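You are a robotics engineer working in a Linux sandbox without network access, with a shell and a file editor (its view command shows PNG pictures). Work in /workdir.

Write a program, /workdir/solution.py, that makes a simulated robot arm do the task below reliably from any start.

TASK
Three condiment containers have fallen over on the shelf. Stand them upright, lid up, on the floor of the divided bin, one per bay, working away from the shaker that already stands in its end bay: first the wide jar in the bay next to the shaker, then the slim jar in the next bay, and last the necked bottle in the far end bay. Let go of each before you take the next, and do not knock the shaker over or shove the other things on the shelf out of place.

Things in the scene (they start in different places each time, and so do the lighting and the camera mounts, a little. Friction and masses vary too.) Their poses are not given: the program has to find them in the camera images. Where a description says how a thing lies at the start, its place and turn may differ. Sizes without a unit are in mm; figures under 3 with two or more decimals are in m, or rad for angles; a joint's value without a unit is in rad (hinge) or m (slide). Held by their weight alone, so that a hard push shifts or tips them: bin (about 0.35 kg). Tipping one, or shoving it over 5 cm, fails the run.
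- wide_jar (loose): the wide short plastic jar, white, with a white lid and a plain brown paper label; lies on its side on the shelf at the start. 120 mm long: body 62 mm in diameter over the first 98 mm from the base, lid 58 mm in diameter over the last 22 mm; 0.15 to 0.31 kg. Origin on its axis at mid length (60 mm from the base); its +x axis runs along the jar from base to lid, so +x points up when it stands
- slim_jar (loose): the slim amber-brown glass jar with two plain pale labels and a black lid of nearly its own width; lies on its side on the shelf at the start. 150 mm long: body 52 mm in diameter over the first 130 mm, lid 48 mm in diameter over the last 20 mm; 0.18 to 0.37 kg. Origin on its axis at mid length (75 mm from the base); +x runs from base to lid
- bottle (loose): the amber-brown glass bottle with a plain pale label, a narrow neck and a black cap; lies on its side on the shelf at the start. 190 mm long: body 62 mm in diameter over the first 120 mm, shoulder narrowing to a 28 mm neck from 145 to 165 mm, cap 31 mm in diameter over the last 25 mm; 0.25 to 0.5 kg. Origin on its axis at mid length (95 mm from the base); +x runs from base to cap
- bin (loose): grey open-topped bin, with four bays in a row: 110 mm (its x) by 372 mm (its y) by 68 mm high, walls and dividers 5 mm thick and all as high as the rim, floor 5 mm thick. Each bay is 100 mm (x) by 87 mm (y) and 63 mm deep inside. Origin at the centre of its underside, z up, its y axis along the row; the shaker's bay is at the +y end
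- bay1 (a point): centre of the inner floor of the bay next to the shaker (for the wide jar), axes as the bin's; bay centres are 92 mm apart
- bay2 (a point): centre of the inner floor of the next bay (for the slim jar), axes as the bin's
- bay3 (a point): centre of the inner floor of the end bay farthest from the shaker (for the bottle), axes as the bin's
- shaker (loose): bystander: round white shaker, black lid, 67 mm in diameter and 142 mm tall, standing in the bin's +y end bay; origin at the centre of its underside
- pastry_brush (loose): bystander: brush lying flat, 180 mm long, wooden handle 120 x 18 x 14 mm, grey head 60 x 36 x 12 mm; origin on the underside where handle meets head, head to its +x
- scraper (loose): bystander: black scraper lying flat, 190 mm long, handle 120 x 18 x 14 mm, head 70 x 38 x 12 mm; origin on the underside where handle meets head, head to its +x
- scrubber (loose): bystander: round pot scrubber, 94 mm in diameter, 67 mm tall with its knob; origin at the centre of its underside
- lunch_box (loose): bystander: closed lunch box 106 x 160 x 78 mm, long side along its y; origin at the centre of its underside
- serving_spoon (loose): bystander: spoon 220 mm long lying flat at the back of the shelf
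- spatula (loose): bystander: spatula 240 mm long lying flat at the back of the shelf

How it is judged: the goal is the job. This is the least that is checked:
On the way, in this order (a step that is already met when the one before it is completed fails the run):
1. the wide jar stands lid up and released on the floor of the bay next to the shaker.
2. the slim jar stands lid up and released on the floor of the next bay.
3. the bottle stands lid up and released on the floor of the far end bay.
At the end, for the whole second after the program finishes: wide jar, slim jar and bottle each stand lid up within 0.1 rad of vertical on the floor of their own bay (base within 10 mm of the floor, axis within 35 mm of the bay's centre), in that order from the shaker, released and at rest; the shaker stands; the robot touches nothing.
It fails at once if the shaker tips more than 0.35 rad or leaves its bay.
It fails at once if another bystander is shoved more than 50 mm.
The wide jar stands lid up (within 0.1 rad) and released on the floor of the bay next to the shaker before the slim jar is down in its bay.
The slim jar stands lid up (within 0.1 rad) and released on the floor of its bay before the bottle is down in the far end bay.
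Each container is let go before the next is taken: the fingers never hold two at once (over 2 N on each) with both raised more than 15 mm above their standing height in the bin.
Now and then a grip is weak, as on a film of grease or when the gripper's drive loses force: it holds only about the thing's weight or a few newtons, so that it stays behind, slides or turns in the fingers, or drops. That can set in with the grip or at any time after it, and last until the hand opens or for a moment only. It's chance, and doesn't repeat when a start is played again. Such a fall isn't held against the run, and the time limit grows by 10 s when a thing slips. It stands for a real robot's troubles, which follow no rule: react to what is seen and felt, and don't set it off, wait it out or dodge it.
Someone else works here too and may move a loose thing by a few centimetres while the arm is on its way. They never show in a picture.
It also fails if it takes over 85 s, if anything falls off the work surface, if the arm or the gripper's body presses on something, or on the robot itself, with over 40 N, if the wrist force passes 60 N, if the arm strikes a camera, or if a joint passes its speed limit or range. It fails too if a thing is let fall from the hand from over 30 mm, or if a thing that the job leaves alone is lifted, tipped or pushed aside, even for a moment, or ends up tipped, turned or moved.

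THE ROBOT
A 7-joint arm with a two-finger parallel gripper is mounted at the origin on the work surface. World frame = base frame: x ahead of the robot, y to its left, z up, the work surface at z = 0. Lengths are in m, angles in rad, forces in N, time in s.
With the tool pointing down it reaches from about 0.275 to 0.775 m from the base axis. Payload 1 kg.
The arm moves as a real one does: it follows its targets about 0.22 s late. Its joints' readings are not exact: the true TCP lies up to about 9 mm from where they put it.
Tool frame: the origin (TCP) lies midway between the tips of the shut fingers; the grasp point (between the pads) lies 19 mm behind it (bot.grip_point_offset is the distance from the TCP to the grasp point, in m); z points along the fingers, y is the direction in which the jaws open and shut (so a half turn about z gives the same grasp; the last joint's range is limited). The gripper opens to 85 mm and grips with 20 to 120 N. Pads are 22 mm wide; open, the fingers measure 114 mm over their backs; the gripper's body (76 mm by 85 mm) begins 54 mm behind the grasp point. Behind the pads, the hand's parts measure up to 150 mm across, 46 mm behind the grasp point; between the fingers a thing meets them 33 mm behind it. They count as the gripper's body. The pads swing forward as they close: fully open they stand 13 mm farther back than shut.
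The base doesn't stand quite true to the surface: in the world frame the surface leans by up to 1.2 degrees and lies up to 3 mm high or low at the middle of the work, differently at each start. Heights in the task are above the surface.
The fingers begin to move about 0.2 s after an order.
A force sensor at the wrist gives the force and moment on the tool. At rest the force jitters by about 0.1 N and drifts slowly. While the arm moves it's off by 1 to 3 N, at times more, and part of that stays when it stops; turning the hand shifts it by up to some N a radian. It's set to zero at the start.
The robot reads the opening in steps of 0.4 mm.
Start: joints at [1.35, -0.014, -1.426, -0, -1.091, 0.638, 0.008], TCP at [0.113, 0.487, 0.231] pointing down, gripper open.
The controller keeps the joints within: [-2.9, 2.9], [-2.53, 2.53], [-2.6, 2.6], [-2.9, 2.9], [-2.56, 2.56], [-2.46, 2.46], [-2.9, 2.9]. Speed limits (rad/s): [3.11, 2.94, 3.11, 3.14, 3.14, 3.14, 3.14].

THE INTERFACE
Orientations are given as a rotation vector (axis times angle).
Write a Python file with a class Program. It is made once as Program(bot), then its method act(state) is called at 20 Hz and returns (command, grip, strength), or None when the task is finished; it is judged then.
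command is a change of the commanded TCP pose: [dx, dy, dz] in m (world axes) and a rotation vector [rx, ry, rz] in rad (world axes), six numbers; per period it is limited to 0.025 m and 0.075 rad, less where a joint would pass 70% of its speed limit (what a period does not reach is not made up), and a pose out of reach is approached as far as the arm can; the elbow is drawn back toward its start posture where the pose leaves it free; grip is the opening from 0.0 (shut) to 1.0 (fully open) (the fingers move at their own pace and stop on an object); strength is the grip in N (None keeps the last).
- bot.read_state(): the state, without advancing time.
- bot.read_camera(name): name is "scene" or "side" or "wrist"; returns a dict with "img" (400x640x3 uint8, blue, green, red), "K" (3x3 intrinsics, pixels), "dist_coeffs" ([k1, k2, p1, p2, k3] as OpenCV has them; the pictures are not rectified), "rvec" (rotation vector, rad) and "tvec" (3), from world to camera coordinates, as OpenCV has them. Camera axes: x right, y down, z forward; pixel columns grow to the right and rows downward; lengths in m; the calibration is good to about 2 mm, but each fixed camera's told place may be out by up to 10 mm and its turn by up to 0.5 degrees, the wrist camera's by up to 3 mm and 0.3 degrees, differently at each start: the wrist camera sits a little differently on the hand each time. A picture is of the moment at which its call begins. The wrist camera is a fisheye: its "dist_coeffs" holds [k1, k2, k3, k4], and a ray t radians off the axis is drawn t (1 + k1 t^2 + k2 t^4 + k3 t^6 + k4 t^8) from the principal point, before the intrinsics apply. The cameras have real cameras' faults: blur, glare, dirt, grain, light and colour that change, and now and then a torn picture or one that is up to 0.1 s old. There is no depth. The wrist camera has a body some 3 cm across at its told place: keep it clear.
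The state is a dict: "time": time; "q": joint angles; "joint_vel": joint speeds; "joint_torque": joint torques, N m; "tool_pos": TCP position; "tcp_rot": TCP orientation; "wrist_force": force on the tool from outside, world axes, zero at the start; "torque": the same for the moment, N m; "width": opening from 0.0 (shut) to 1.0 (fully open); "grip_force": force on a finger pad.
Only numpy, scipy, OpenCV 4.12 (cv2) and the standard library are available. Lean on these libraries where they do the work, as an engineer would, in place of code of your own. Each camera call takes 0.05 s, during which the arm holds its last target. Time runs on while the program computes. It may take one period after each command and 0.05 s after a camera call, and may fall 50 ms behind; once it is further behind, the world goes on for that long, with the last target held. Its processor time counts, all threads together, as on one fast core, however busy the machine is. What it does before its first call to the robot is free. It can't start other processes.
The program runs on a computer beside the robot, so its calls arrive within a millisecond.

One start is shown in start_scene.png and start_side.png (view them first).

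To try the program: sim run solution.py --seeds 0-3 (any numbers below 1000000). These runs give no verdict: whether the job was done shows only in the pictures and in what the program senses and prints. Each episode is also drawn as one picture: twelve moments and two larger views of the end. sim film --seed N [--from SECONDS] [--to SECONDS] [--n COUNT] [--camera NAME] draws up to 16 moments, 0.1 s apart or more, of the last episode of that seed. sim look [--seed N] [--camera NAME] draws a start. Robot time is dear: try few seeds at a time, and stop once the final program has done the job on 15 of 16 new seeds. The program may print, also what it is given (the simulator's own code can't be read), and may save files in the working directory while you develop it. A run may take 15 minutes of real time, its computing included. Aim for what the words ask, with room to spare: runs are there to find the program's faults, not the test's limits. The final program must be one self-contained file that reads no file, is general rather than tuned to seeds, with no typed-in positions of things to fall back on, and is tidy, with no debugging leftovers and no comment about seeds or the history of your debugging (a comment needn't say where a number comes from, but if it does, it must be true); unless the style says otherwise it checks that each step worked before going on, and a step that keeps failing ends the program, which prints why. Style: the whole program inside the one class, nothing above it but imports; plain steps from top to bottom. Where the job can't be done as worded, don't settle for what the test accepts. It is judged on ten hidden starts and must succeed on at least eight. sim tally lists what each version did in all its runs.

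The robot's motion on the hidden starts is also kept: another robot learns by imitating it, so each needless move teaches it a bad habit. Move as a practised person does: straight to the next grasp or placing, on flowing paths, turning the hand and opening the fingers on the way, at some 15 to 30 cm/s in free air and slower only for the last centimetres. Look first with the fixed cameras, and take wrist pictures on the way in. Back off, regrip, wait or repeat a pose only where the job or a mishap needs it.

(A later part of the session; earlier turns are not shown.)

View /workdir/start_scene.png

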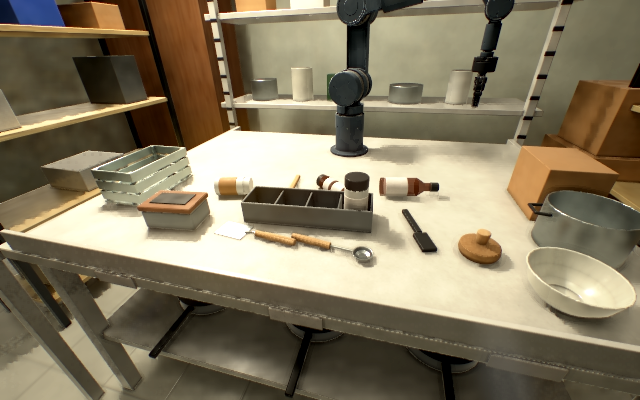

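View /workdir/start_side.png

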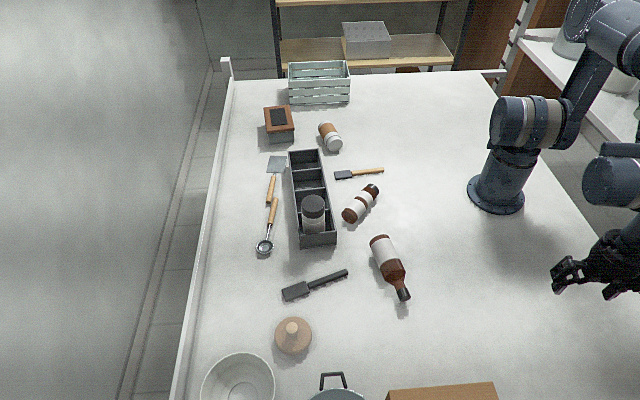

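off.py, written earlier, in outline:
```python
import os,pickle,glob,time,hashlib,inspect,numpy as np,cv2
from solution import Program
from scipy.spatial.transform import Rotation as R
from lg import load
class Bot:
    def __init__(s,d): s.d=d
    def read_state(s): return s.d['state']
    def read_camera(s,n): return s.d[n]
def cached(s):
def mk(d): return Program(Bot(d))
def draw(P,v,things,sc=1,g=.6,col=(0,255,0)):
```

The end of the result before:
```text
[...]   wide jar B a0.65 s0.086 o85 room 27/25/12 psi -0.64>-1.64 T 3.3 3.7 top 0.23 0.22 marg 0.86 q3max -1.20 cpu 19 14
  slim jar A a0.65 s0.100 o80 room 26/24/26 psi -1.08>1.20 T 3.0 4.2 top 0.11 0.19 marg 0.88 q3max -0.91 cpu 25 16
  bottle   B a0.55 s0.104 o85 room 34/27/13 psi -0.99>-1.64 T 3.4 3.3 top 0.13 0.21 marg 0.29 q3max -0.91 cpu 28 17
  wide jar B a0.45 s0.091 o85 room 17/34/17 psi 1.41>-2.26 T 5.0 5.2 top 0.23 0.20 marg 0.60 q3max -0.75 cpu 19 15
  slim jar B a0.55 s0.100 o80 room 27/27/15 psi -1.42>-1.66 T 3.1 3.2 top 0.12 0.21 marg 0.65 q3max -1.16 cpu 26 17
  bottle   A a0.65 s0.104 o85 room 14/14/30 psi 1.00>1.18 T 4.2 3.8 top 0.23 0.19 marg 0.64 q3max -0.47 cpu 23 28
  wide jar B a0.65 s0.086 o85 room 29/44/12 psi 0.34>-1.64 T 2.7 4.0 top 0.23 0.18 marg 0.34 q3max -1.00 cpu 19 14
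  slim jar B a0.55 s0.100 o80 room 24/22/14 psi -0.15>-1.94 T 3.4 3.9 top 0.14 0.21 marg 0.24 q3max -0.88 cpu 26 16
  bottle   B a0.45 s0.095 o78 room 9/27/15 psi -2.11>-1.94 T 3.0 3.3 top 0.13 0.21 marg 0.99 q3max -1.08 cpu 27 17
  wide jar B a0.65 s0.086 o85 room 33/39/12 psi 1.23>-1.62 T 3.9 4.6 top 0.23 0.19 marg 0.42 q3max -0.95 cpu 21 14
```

```bash
cd /workdir && export OMP_NUM_THREADS=1 OPENBLAS_NUM_THREADS=1 && cat > prof.py <<'E'
from off import *
import sys
from types import SimpleNamespace as NS
def strip(P,t,h,v):
    P.put_in_hand(t,h,v.state)
    eye=(v.eye-t.pos)@t.rot; turns=np.arctan2(eye[1],eye[0])+np.linspace(-.9,.9,9)
    hs=np.arange(.002,t.length,.002); r=np.interp(hs,*t.profile)
    pts=np.stack([r*np.cos(turns)[:,None],r*np.sin(turns)[:,None],hs+0*turns[:,None]],-1)@t.rot.T+t.pos
    ok=P.in_sight(v,pts.reshape(-1,3),[]).reshape(9,-1)
    return P.sample(v.looks,P.project(v,pts)),ok
if __name__=='__main__':
  rows=[]
  for sd in sys.argv[1:]:
    T,pics,E=load(sd); P=mk({'state':T[0][0]})
    G=[e for e in E if 'GRIPPED' in e]; O=[float(e.split()[0]) for e in E if ' OPEN' in e]; row=[]
    for t,g,o in zip(P.containers,G,O):
        w=g.replace('[',' ').replace(']',' ').split(); t0=float(w[0]); base=np.array(w[4:7],float)/1000; ax=np.array(w[7:10],float); ax/=np.linalg.norm(ax)
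        im=np.full((200,600,3),255,np.uint8)
        for k,p in enumerate([p for p in pics if p['cam']=='wrist' and t0-.1<p['state']['time']<o]):
            v=replay(P,p); s,ok=strip(P,t,NS(base=base,axis=ax),v); m=np.median(s,0); good=ok.mean(0)>.6
            for c,col in ((1,(0,0,255)),(0,(255,0,0))):
                y=m[:,c]-(np.median(m[:20,0])+1 if c==0 else 0)*1
                pts=np.int32(np.c_[np.arange(len(y))*6,110-y*50])[good]
                cv2.polylines(im,[pts],False,col if k else (0,0,0),1)
        cv2.putText(im,sd,(3,15),0,.5,(0,0,0)); row.append(im)
    rows.append(np.hstack(row))
  cv2.imwrite('m.png',np.vstack(rows))
E
python prof.py 3 4 6 7 8 9 11
```

View /workdir/m.png

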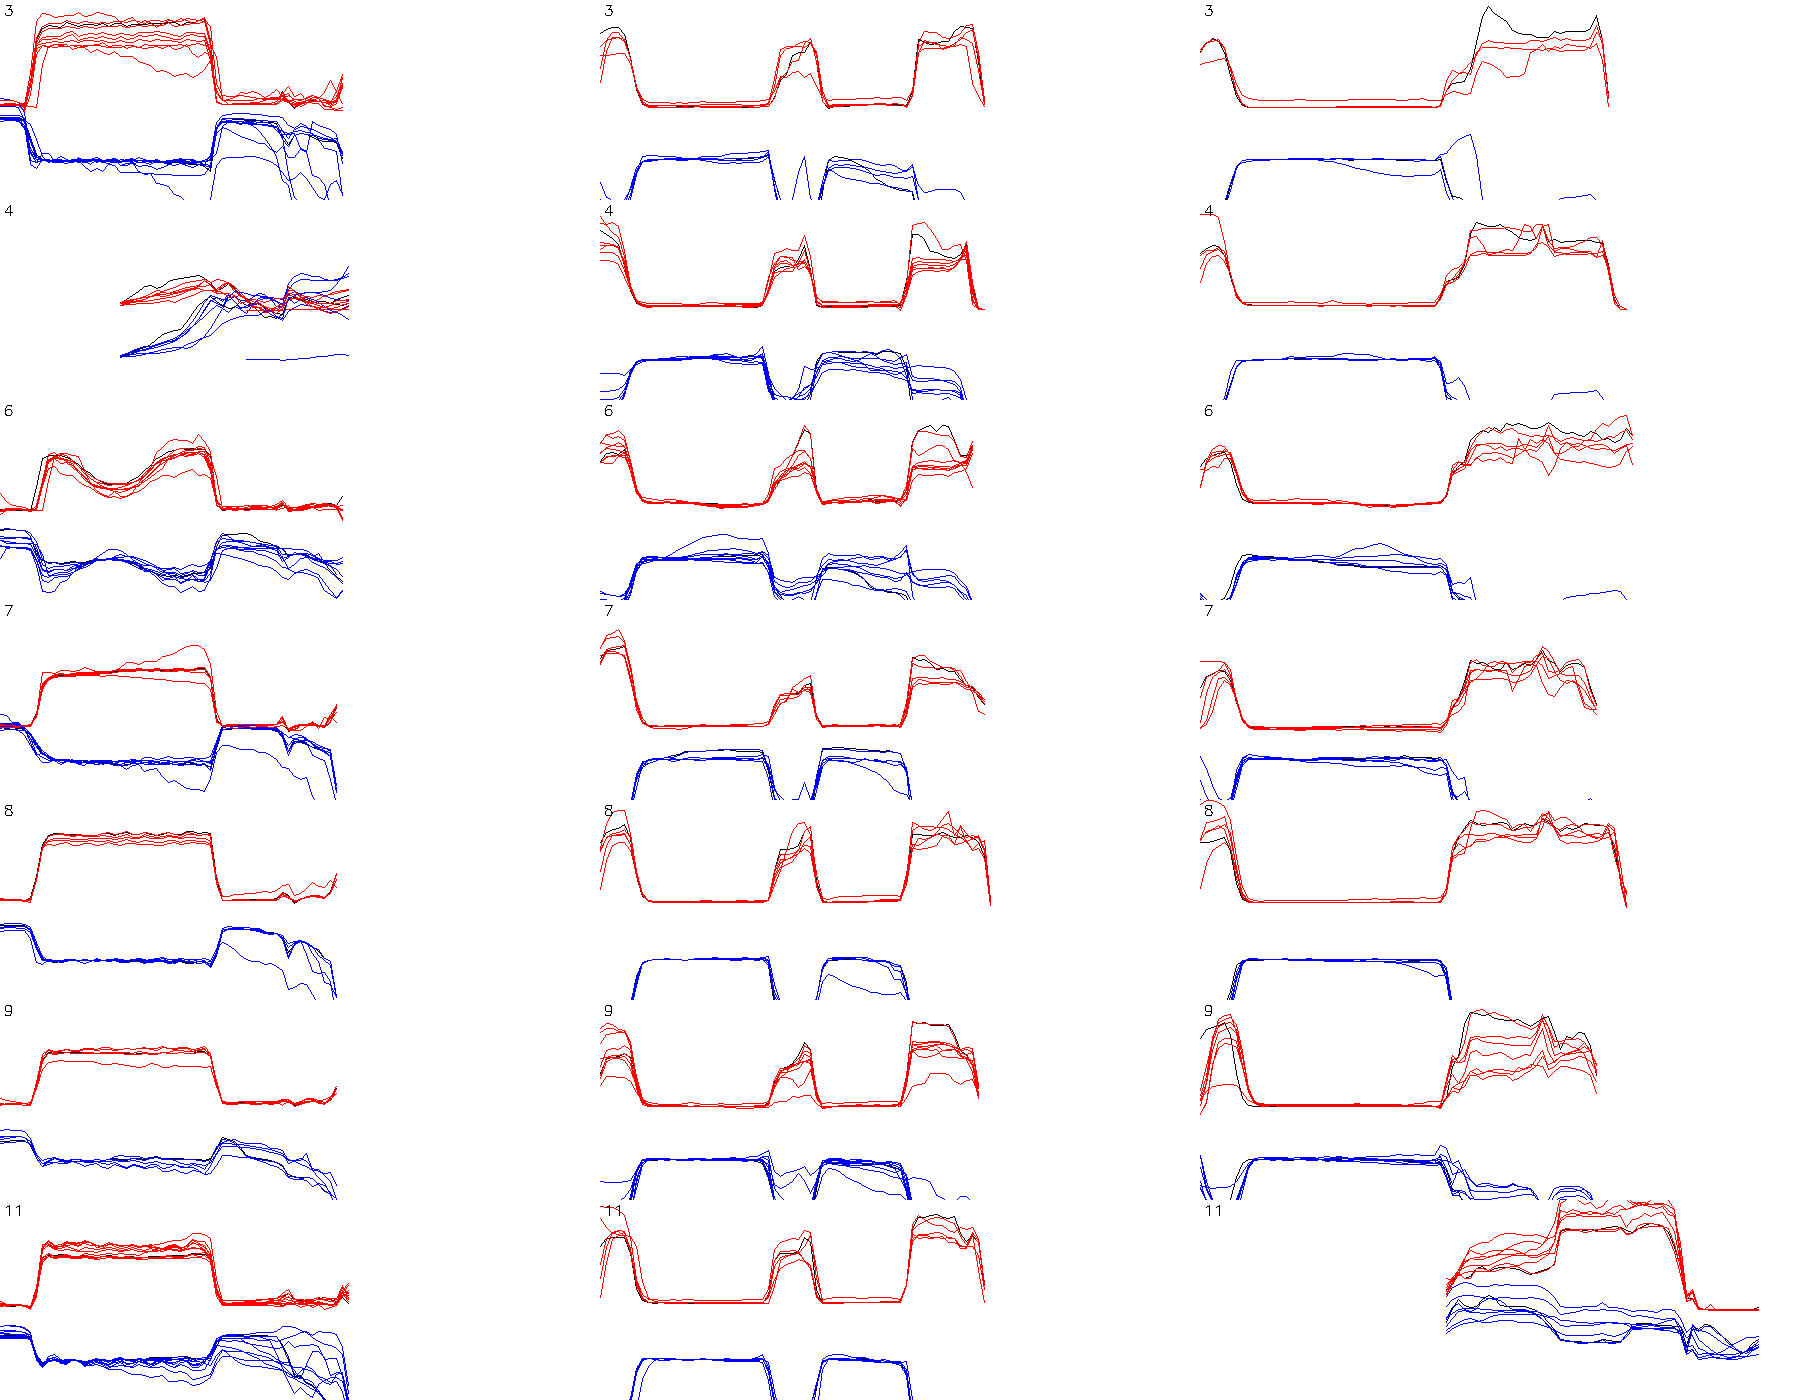

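```bash
cd /workdir && export OMP_NUM_THREADS=1 OPENBLAS_NUM_THREADS=1 && cat > sens2.py <<'E'
from off import *
import sys
from types import SimpleNamespace as NS
def strip(P,t,h,v):
    P.put_in_hand(t,h,v.state)
    eye=(v.eye-t.pos)@t.rot; turns=np.arctan2(eye[1],eye[0])+np.linspace(-.9,.9,7)
    hs=np.arange(.002,t.length,.002); r=np.interp(hs,*t.profile)
    pts=np.stack([r*np.cos(turns)[:,None],r*np.sin(turns)[:,None],hs+0*turns[:,None]],-1)@t.rot.T+t.pos
    ok=P.in_sight(v,pts.reshape(-1,3),[]).reshape(7,-1)
    return pts,ok
def red(P,v,pts,ok):
    s=P.sample(v.looks,P.project(v,pts))[...,1][ok]; return s-np.percentile(s,10)
res={}
for sd in sys.argv[1:]:
    T,pics,E=load(sd); P=mk({'state':T[0][0]})
    G=[e for e in E if 'GRIPPED' in e]; O=[float(e.split()[0]) for e in E if ' OPEN' in e]
    for t,g,o in zip(P.containers,G,O):
        w=g.replace('[',' ').replace(']',' ').split(); t0=float(w[0]); base=np.array(w[4:7],float)/1000; ax=np.array(w[7:10],float); ax/=np.linalg.norm(ax)
        ps=[p for p in pics if p['cam']=='wrist' and t0-.1<p['state']['time']<o]; h0=NS(base=base,axis=ax)
        v0=replay(P,ps[0]); pts0,ok=strip(P,t,h0,v0); a=red(P,v0,pts0,ok); out={}
        for p in ps[1:]:
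            v=replay(P,p); pad=np.array([0,0,-.025])
            for name,sl,an in (('0',0,0),('s+8',.008,0),('s+20',.02,0),('s+35',.035,0),('s-15',-.015,0),('a+.15',0,.15),('a-.15',0,-.15),('a+.25',0,.25),('a-.25',0,-.25),('a+.45',0,.45),('a-.45',0,-.45)):
                r=R.from_rotvec((0,an,0)); h=NS(base=pad+r.apply(base+sl*ax-pad),axis=r.apply(ax))
                b=red(P,v,strip(P,t,h,v)[0],ok); sw=((np.minimum(a,b)<.15)&(np.maximum(a,b)>.5)).sum()/7*2
                out.setdefault(name,[]).append(sw)
        print(sd,t.name[:4],'AB'[int(base[0]>0)],'0:',np.sort(out['0'])[::-1][:3].round(1),' '.join('%s %.0f'%(k,np.median(v)) for k,v in out.items() if k!='0'))
E
python sens2.py 1 2 3 4 5 6 7 8 9 10 11
```

```text
1 wide A 0: [17.7  0.3  0. ] s+8 7 s+20 12 s+35 16 s-15 12 a+.15 13 a-.15 13 a+.25 15 a-.25 29 a+.45 16 a-.45 28
1 slim A 0: [10.   1.4  0. ] s+8 6 s+20 25 s+35 34 s-15 19 a+.15 12 a-.15 12 a+.25 16 a-.25 20 a+.45 9 a-.45 27
1 bott A 0: [49.1  7.1  3.7] s+8 12 s+20 26 s+35 36 s-15 23 a+.15 21 a-.15 20 a+.25 33 a-.25 24 a+.45 44 a-.45 31
2 wide A 0: [7.1 0.3 0. ] s+8 1 s+20 4 s+35 10 s-15 0 a+.15 14 a-.15 17 a+.25 19 a-.25 18 a+.45 25 a-.45 19
2 slim B 0: [0.6 0.  0. ] s+8 29 s+20 47 s+35 56 s-15 61 a+.15 12 a-.15 9 a+.25 18 a-.25 15 a+.45 29 a-.45 23
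2 bott A 0: [4.6 0.  0. ] s+8 2 s+20 8 s+35 19 s-15 13 a+.15 6 a-.15 21 a+.25 24 a-.25 31 a+.45 39 a-.45 39
3 wide B 0: [5.4 4.  2.3] s+8 18 s+20 27 s+35 32 s-15 31 a+.15 6 a-.15 8 a+.25 13 a-.25 15 a+.45 21 a-.45 19
3 slim B 0: [1.7 0.3 0. ] s+8 30 s+20 71 s+35 68 s-15 68 a+.15 12 a-.15 10 a+.25 20 a-.25 18 a+.45 31 a-.45 25
3 bott B 0: [4.9 0.  0. ] s+8 19 s+20 51 s+35 79 s-15 40 a+.15 15 a-.15 11 a+.25 21 a-.25 13 a+.45 21 a-.45 15
4 wide A 0: [28.   0.9  0.9] s+8 5 s+20 13 s+35 13 s-15 11 a+.15 9 a-.15 19 a+.25 12 a-.25 23 a+.45 29 a-.45 26
4 slim B 0: [0.3 0.3 0.3] s+8 28 s+20 69 s+35 64 s-15 67 a+.15 10 a-.15 11 a+.25 17 a-.25 17 a+.45 27 a-.45 26
4 bott B 0: [1.7 0.3 0. ] s+8 19 s+20 50 s+35 81 s-15 44 a+.15 12 a-.15 11 a+.25 20 a-.25 13 a+.45 24 a-.45 16
5 wide B 0: [8.  2.6 2.3] s+8 13 s+20 15 s+35 18 s-15 24 a+.15 9 a-.15 8 a+.25 9 a-.25 14 a+.45 11 a-.45 17
5 slim A 0: [0. 0. 0.] s+8 2 s+20 14 s+35 17 s-15 12 a+.15 9 a-.15 27 a+.25 15 a-.25 31 a+.45 37 a-.45 38
5 bott A 0: [19.4 16.6  3.4] s+8 5 s+20 20 s+35 26 s-15 13 a+.15 32 a-.15 11 a+.25 27 a-.25 15 a+.45 14 a-.45 16
6 wide B 0: [6.6 2.  1.7] s+8 13 s+20 30 s+35 38 s-15 26 a+.15 7 a-.15 7 a+.25 12 a-.25 15 a+.45 21 a-.45 17
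6 slim B 0: [1.4 0.3 0. ] s+8 25 s+20 51 s+35 62 s-15 52 a+.15 8 a-.15 6 a+.25 16 a-.25 13 a+.45 25 a-.45 18
6 bott B 0: [1.4 1.1 0.3] s+8 23 s+20 49 s+35 79 s-15 38 a+.15 16 a-.15 8 a+.25 20 a-.25 11 a+.45 24 a-.45 13
7 wide B 0: [1.1 0.3 0. ] s+8 14 s+20 28 s+35 37 s-15 25 a+.15 6 a-.15 8 a+.25 10 a-.25 15 a+.45 16 a-.45 23
7 slim B 0: [0.9 0.3 0. ] s+8 25 s+20 52 s+35 47 s-15 60 a+.15 12 a-.15 10 a+.25 20 a-.25 16 a+.45 31 a-.45 22
7 bott B 0: [2.6 2.3 0.6] s+8 12 s+20 29 s+35 44 s-15 32 a+.15 14 a-.15 8 a+.25 19 a-.25 15 a+.45 25 a-.45 17
8 wide B 0: [0.6 0.6 0. ] s+8 16 s+20 18 s+35 18 s-15 28 a+.15 8 a-.15 9 a+.25 15 a-.25 17 a+.45 21 a-.45 21
8 slim B 0: [0. 0. 0.] s+8 33 s+20 56 s+35 57 s-15 69 a+.15 14 a-.15 10 a+.25 22 a-.25 18 a+.45 33 a-.45 28
8 bott B 0: [0.6 0.3 0.3] s+8 21 s+20 50 s+35 77 s-15 42 a+.15 15 a-.15 9 a+.25 22 a-.25 13 a+.45 27 a-.45 14
9 wide B 0: [0. 0. 0.] s+8 14 s+20 25 s+35 32 s-15 27 a+.15 5 a-.15 8 a+.25 10 a-.25 15 a+.45 19 a-.45 19
9 slim B 0: [5.4 2.9 0.3] s+8 28 s+20 69 s+35 54 s-15 64 a+.15 12 a-.15 10 a+.25 18 a-.25 18 a+.45 31 a-.45 26
9 bott B 0: [4.6 3.7 3.1] s+8 15 s+20 52 s+35 82 s-15 41 a+.15 14 a-.15 6 a+.25 19 a-.25 15 a+.45 22 a-.45 19
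10 wide B 0: [0.9 0.9 0.9] s+8 15 s+20 28 s+35 36 s-15 27 a+.15 7 a-.15 9 a+.25 12 a-.25 16 a+.45 21 a-.45 20
10 slim A 0: [40.9 22.6  0.3] s+8 5 s+20 20 s+35 29 s-15 14 a+.15 18 a-.15 24 a+.25 21 a-.25 32 a+.45 30 a-.45 37
10 bott B 0: [8.  7.4 0.9] s+8 15 s+20 38 s+35 66 s-15 38 a+.15 12 a-.15 7 a+.25 18 a-.25 15 a+.45 27 a-.45 21
11 wide B 0: [1.1 0.6 0.6] s+8 14 s+20 29 s+35 35 s-15 29 a+.15 4 a-.15 5 a+.25 9 a-.25 13 a+.45 22 a-.45 19
11 slim B 0: [3.1 0.3 0.3] s+8 29 s+20 61 s+35 61 s-15 63 a+.15 13 a-.15 8 a+.25 18 a-.25 15 a+.45 29 a-.45 22
11 bott A 0: [6.9 4.  3.4] s+8 12 s+20 32 s+35 42 s-15 23 a+.15 25 a-.15 19 a+.25 34 a-.25 24 a+.45 44 a-.45 30
```

```bash
cd /workdir && export OMP_NUM_THREADS=1 OPENBLAS_NUM_THREADS=1 && sed -e 's/b=red(P,v,strip(P,t,h,v)\[0\],ok)/vv=NS(**dict(vars(v0),looks=v.looks)); b=red(P,vv,strip(P,t,h,v0)[0],ok)/' -e "s/np.sort(out\['0'\])\[::-1\]\[:3\].round(1)/np.round(out['0'],1)/" sens2.py > sens3.py && python sens3.py 1 2 3 4 5 6 7 8 9 10 11 | cut -c1-150
```

```text
1 wide A 0: [ 0.   0.   0.3 17.7] s+8 7 s+20 12 s+35 13 s-15 12 a+.15 13 a-.15 14 a+.25 15 a-.25 29 a+.45 16 a-.45 28
1 slim A 0: [ 0.   0.   1.4 10. ] s+8 6 s+20 25 s+35 33 s-15 19 a+.15 12 a-.15 12 a+.25 16 a-.25 21 a+.45 8 a-.45 27
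1 bott A 0: [ 3.7  3.1  6.9 49.1] s+8 12 s+20 26 s+35 36 s-15 23 a+.15 21 a-.15 20 a+.25 33 a-.25 24 a+.45 44 a-.45 31
2 wide A 0: [0.  0.  7.1] s+8 1 s+20 4 s+35 10 s-15 0 a+.15 14 a-.15 17 a+.25 18 a-.25 17 a+.45 25 a-.45 19
2 slim B 0: [0.  0.  0.  0.  0.  0.6] s+8 28 s+20 47 s+35 56 s-15 61 a+.15 12 a-.15 9 a+.25 18 a-.25 15 a+.45 29 a-.45 23
2 bott A 0: [0. 0. 0. 0. 0.] s+8 2 s+20 8 s+35 19 s-15 12 a+.15 1 a-.15 21 a+.25 29 a-.25 31 a+.45 34 a-.45 39
3 wide B 0: [0.  0.  1.7 4.3 2.3 1.7 1.1 0.9 0.9] s+8 18 s+20 27 s+35 32 s-15 31 a+.15 6 a-.15 8 a+.25 11 a-.25 15 a+.45 21 a-.45 19
3 slim B 0: [0.  0.  0.3 1.7] s+8 30 s+20 71 s+35 68 s-15 68 a+.15 12 a-.15 10 a+.25 20 a-.25 18 a+.45 31 a-.45 25
3 bott B 0: [0.  0.  4.9] s+8 19 s+20 51 s+35 79 s-15 40 a+.15 15 a-.15 11 a+.25 22 a-.25 13 a+.45 21 a-.45 15
4 wide A 0: [0.3 0.9 0.3 0.  0.9 0.  0.9] s+8 5 s+20 13 s+35 12 s-15 11 a+.15 8 a-.15 18 a+.25 11 a-.25 22 a+.45 29 a-.45 25
4 slim B 0: [0.  0.3 0.3 0.3 0.3 0.3 0.3] s+8 28 s+20 69 s+35 65 s-15 68 a+.15 10 a-.15 11 a+.25 17 a-.25 17 a+.45 27 a-.45 26
4 bott B 0: [0.  1.7 0.  0.3] s+8 19 s+20 50 s+35 81 s-15 44 a+.15 12 a-.15 11 a+.25 20 a-.25 13 a+.45 24 a-.45 16
5 wide B 0: [0.3 1.4 2.3 8.  2.6] s+8 13 s+20 15 s+35 18 s-15 24 a+.15 9 a-.15 8 a+.25 9 a-.25 14 a+.45 11 a-.45 17
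5 slim A 0: [0. 0. 0.] s+8 2 s+20 14 s+35 17 s-15 13 a+.15 9 a-.15 27 a+.25 14 a-.25 31 a+.45 37 a-.45 38
5 bott A 0: [ 0.3  0.3  0.3  0.6  1.4  3.4 16.6] s+8 5 s+20 19 s+35 26 s-15 12 a+.15 32 a-.15 10 a+.25 27 a-.25 13 a+.45 14 a-.45 15
6 wide B 0: [1.1 1.4 1.1 1.1 1.1 1.7 2.  1.1] s+8 13 s+20 30 s+35 38 s-15 26 a+.15 7 a-.15 7 a+.25 12 a-.25 15 a+.45 21 a-.45 17
6 slim B 0: [0.  0.  0.3 0.  0.  0.  0.  1.4] s+8 25 s+20 51 s+35 62 s-15 52 a+.15 8 a-.15 6 a+.25 15 a-.25 13 a+.45 25 a-.45 18
6 bott B 0: [0.3 0.  0.  1.1 1.1] s+8 23 s+20 49 s+35 79 s-15 38 a+.15 16 a-.15 8 a+.25 20 a-.25 12 a+.45 24 a-.45 13
7 wide B 0: [0.  0.  0.  0.  0.  1.1 0.3] s+8 14 s+20 28 s+35 37 s-15 25 a+.15 6 a-.15 8 a+.25 10 a-.25 15 a+.45 16 a-.45 23
7 slim B 0: [0.  0.  0.  0.3 0.9] s+8 25 s+20 53 s+35 47 s-15 60 a+.15 12 a-.15 10 a+.25 20 a-.25 16 a+.45 31 a-.45 22
7 bott B 0: [0.  0.3 2.3 2.6 0.6] s+8 12 s+20 29 s+35 44 s-15 32 a+.15 14 a-.15 8 a+.25 19 a-.25 15 a+.45 25 a-.45 17
8 wide B 0: [0.  0.  0.  0.6 0.6] s+8 16 s+20 18 s+35 18 s-15 28 a+.15 8 a-.15 9 a+.25 15 a-.25 17 a+.45 21 a-.45 21
8 slim B 0: [0. 0. 0. 0. 0.] s+8 33 s+20 56 s+35 57 s-15 69 a+.15 14 a-.15 10 a+.25 22 a-.25 18 a+.45 33 a-.45 28
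8 bott B 0: [0.  0.3 0.3 0.9 0. ] s+8 21 s+20 50 s+35 77 s-15 42 a+.15 15 a-.15 9 a+.25 22 a-.25 13 a+.45 27 a-.45 14
9 wide B 0: [0. 0. 0. 0. 0.] s+8 14 s+20 25 s+35 32 s-15 27 a+.15 5 a-.15 8 a+.25 10 a-.25 15 a+.45 18 a-.45 19
9 slim B 0: [0.  0.  0.3 0.3 0.3 0.3 5.4 2.9] s+8 28 s+20 69 s+35 54 s-15 64 a+.15 12 a-.15 10 a+.25 18 a-.25 18 a+.45 32 a-.45 26
9 bott B 0: [3.1 0.9 2.  3.1 5.1 4.3 2. ] s+8 15 s+20 51 s+35 82 s-15 42 a+.15 14 a-.15 5 a+.25 18 a-.25 15 a+.45 22 a-.45 19
10 wide B 0: [0.  0.  0.  0.9 0.9 0.9] s+8 15 s+20 28 s+35 36 s-15 27 a+.15 7 a-.15 9 a+.25 12 a-.25 16 a+.45 20 a-.45 20
10 slim A 0: [0.  0.3 0.3 0.3 0.3 0.3 0.6] s+8 5 s+20 20 s+35 37 s-15 14 a+.15 17 a-.15 25 a+.25 22 a-.25 32 a+.45 30 a-.45 37
10 bott B 0: [0.9 0.  0.  0.3 7.4 8. ] s+8 15 s+20 38 s+35 66 s-15 38 a+.15 12 a-.15 7 a+.25 18 a-.25 15 a+.45 27 a-.45 21
11 wide B 0: [0.  0.  0.6 0.  0.3 0.  0.  0.6 1.1 0. ] s+8 14 s+20 28 s+35 35 s-15 29 a+.15 4 a-.15 5 a+.25 9 a-.25 13 a+.45 23 a-.45 19
11 slim B 0: [0.  0.  0.3 0.3 0. ] s+8 29 s+20 61 s+35 62 s-15 63 a+.15 11 a-.15 8 a+.25 17 a-.25 16 a+.45 29 a-.45 22
11 bott A 0: [0.  3.1 4.  1.7 1.7 3.4 6.9] s+8 12 s+20 32 s+35 42 s-15 23 a+.15 25 a-.15 19 a+.25 34 a-.25 24 a+.45 44 a-.45 30
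```

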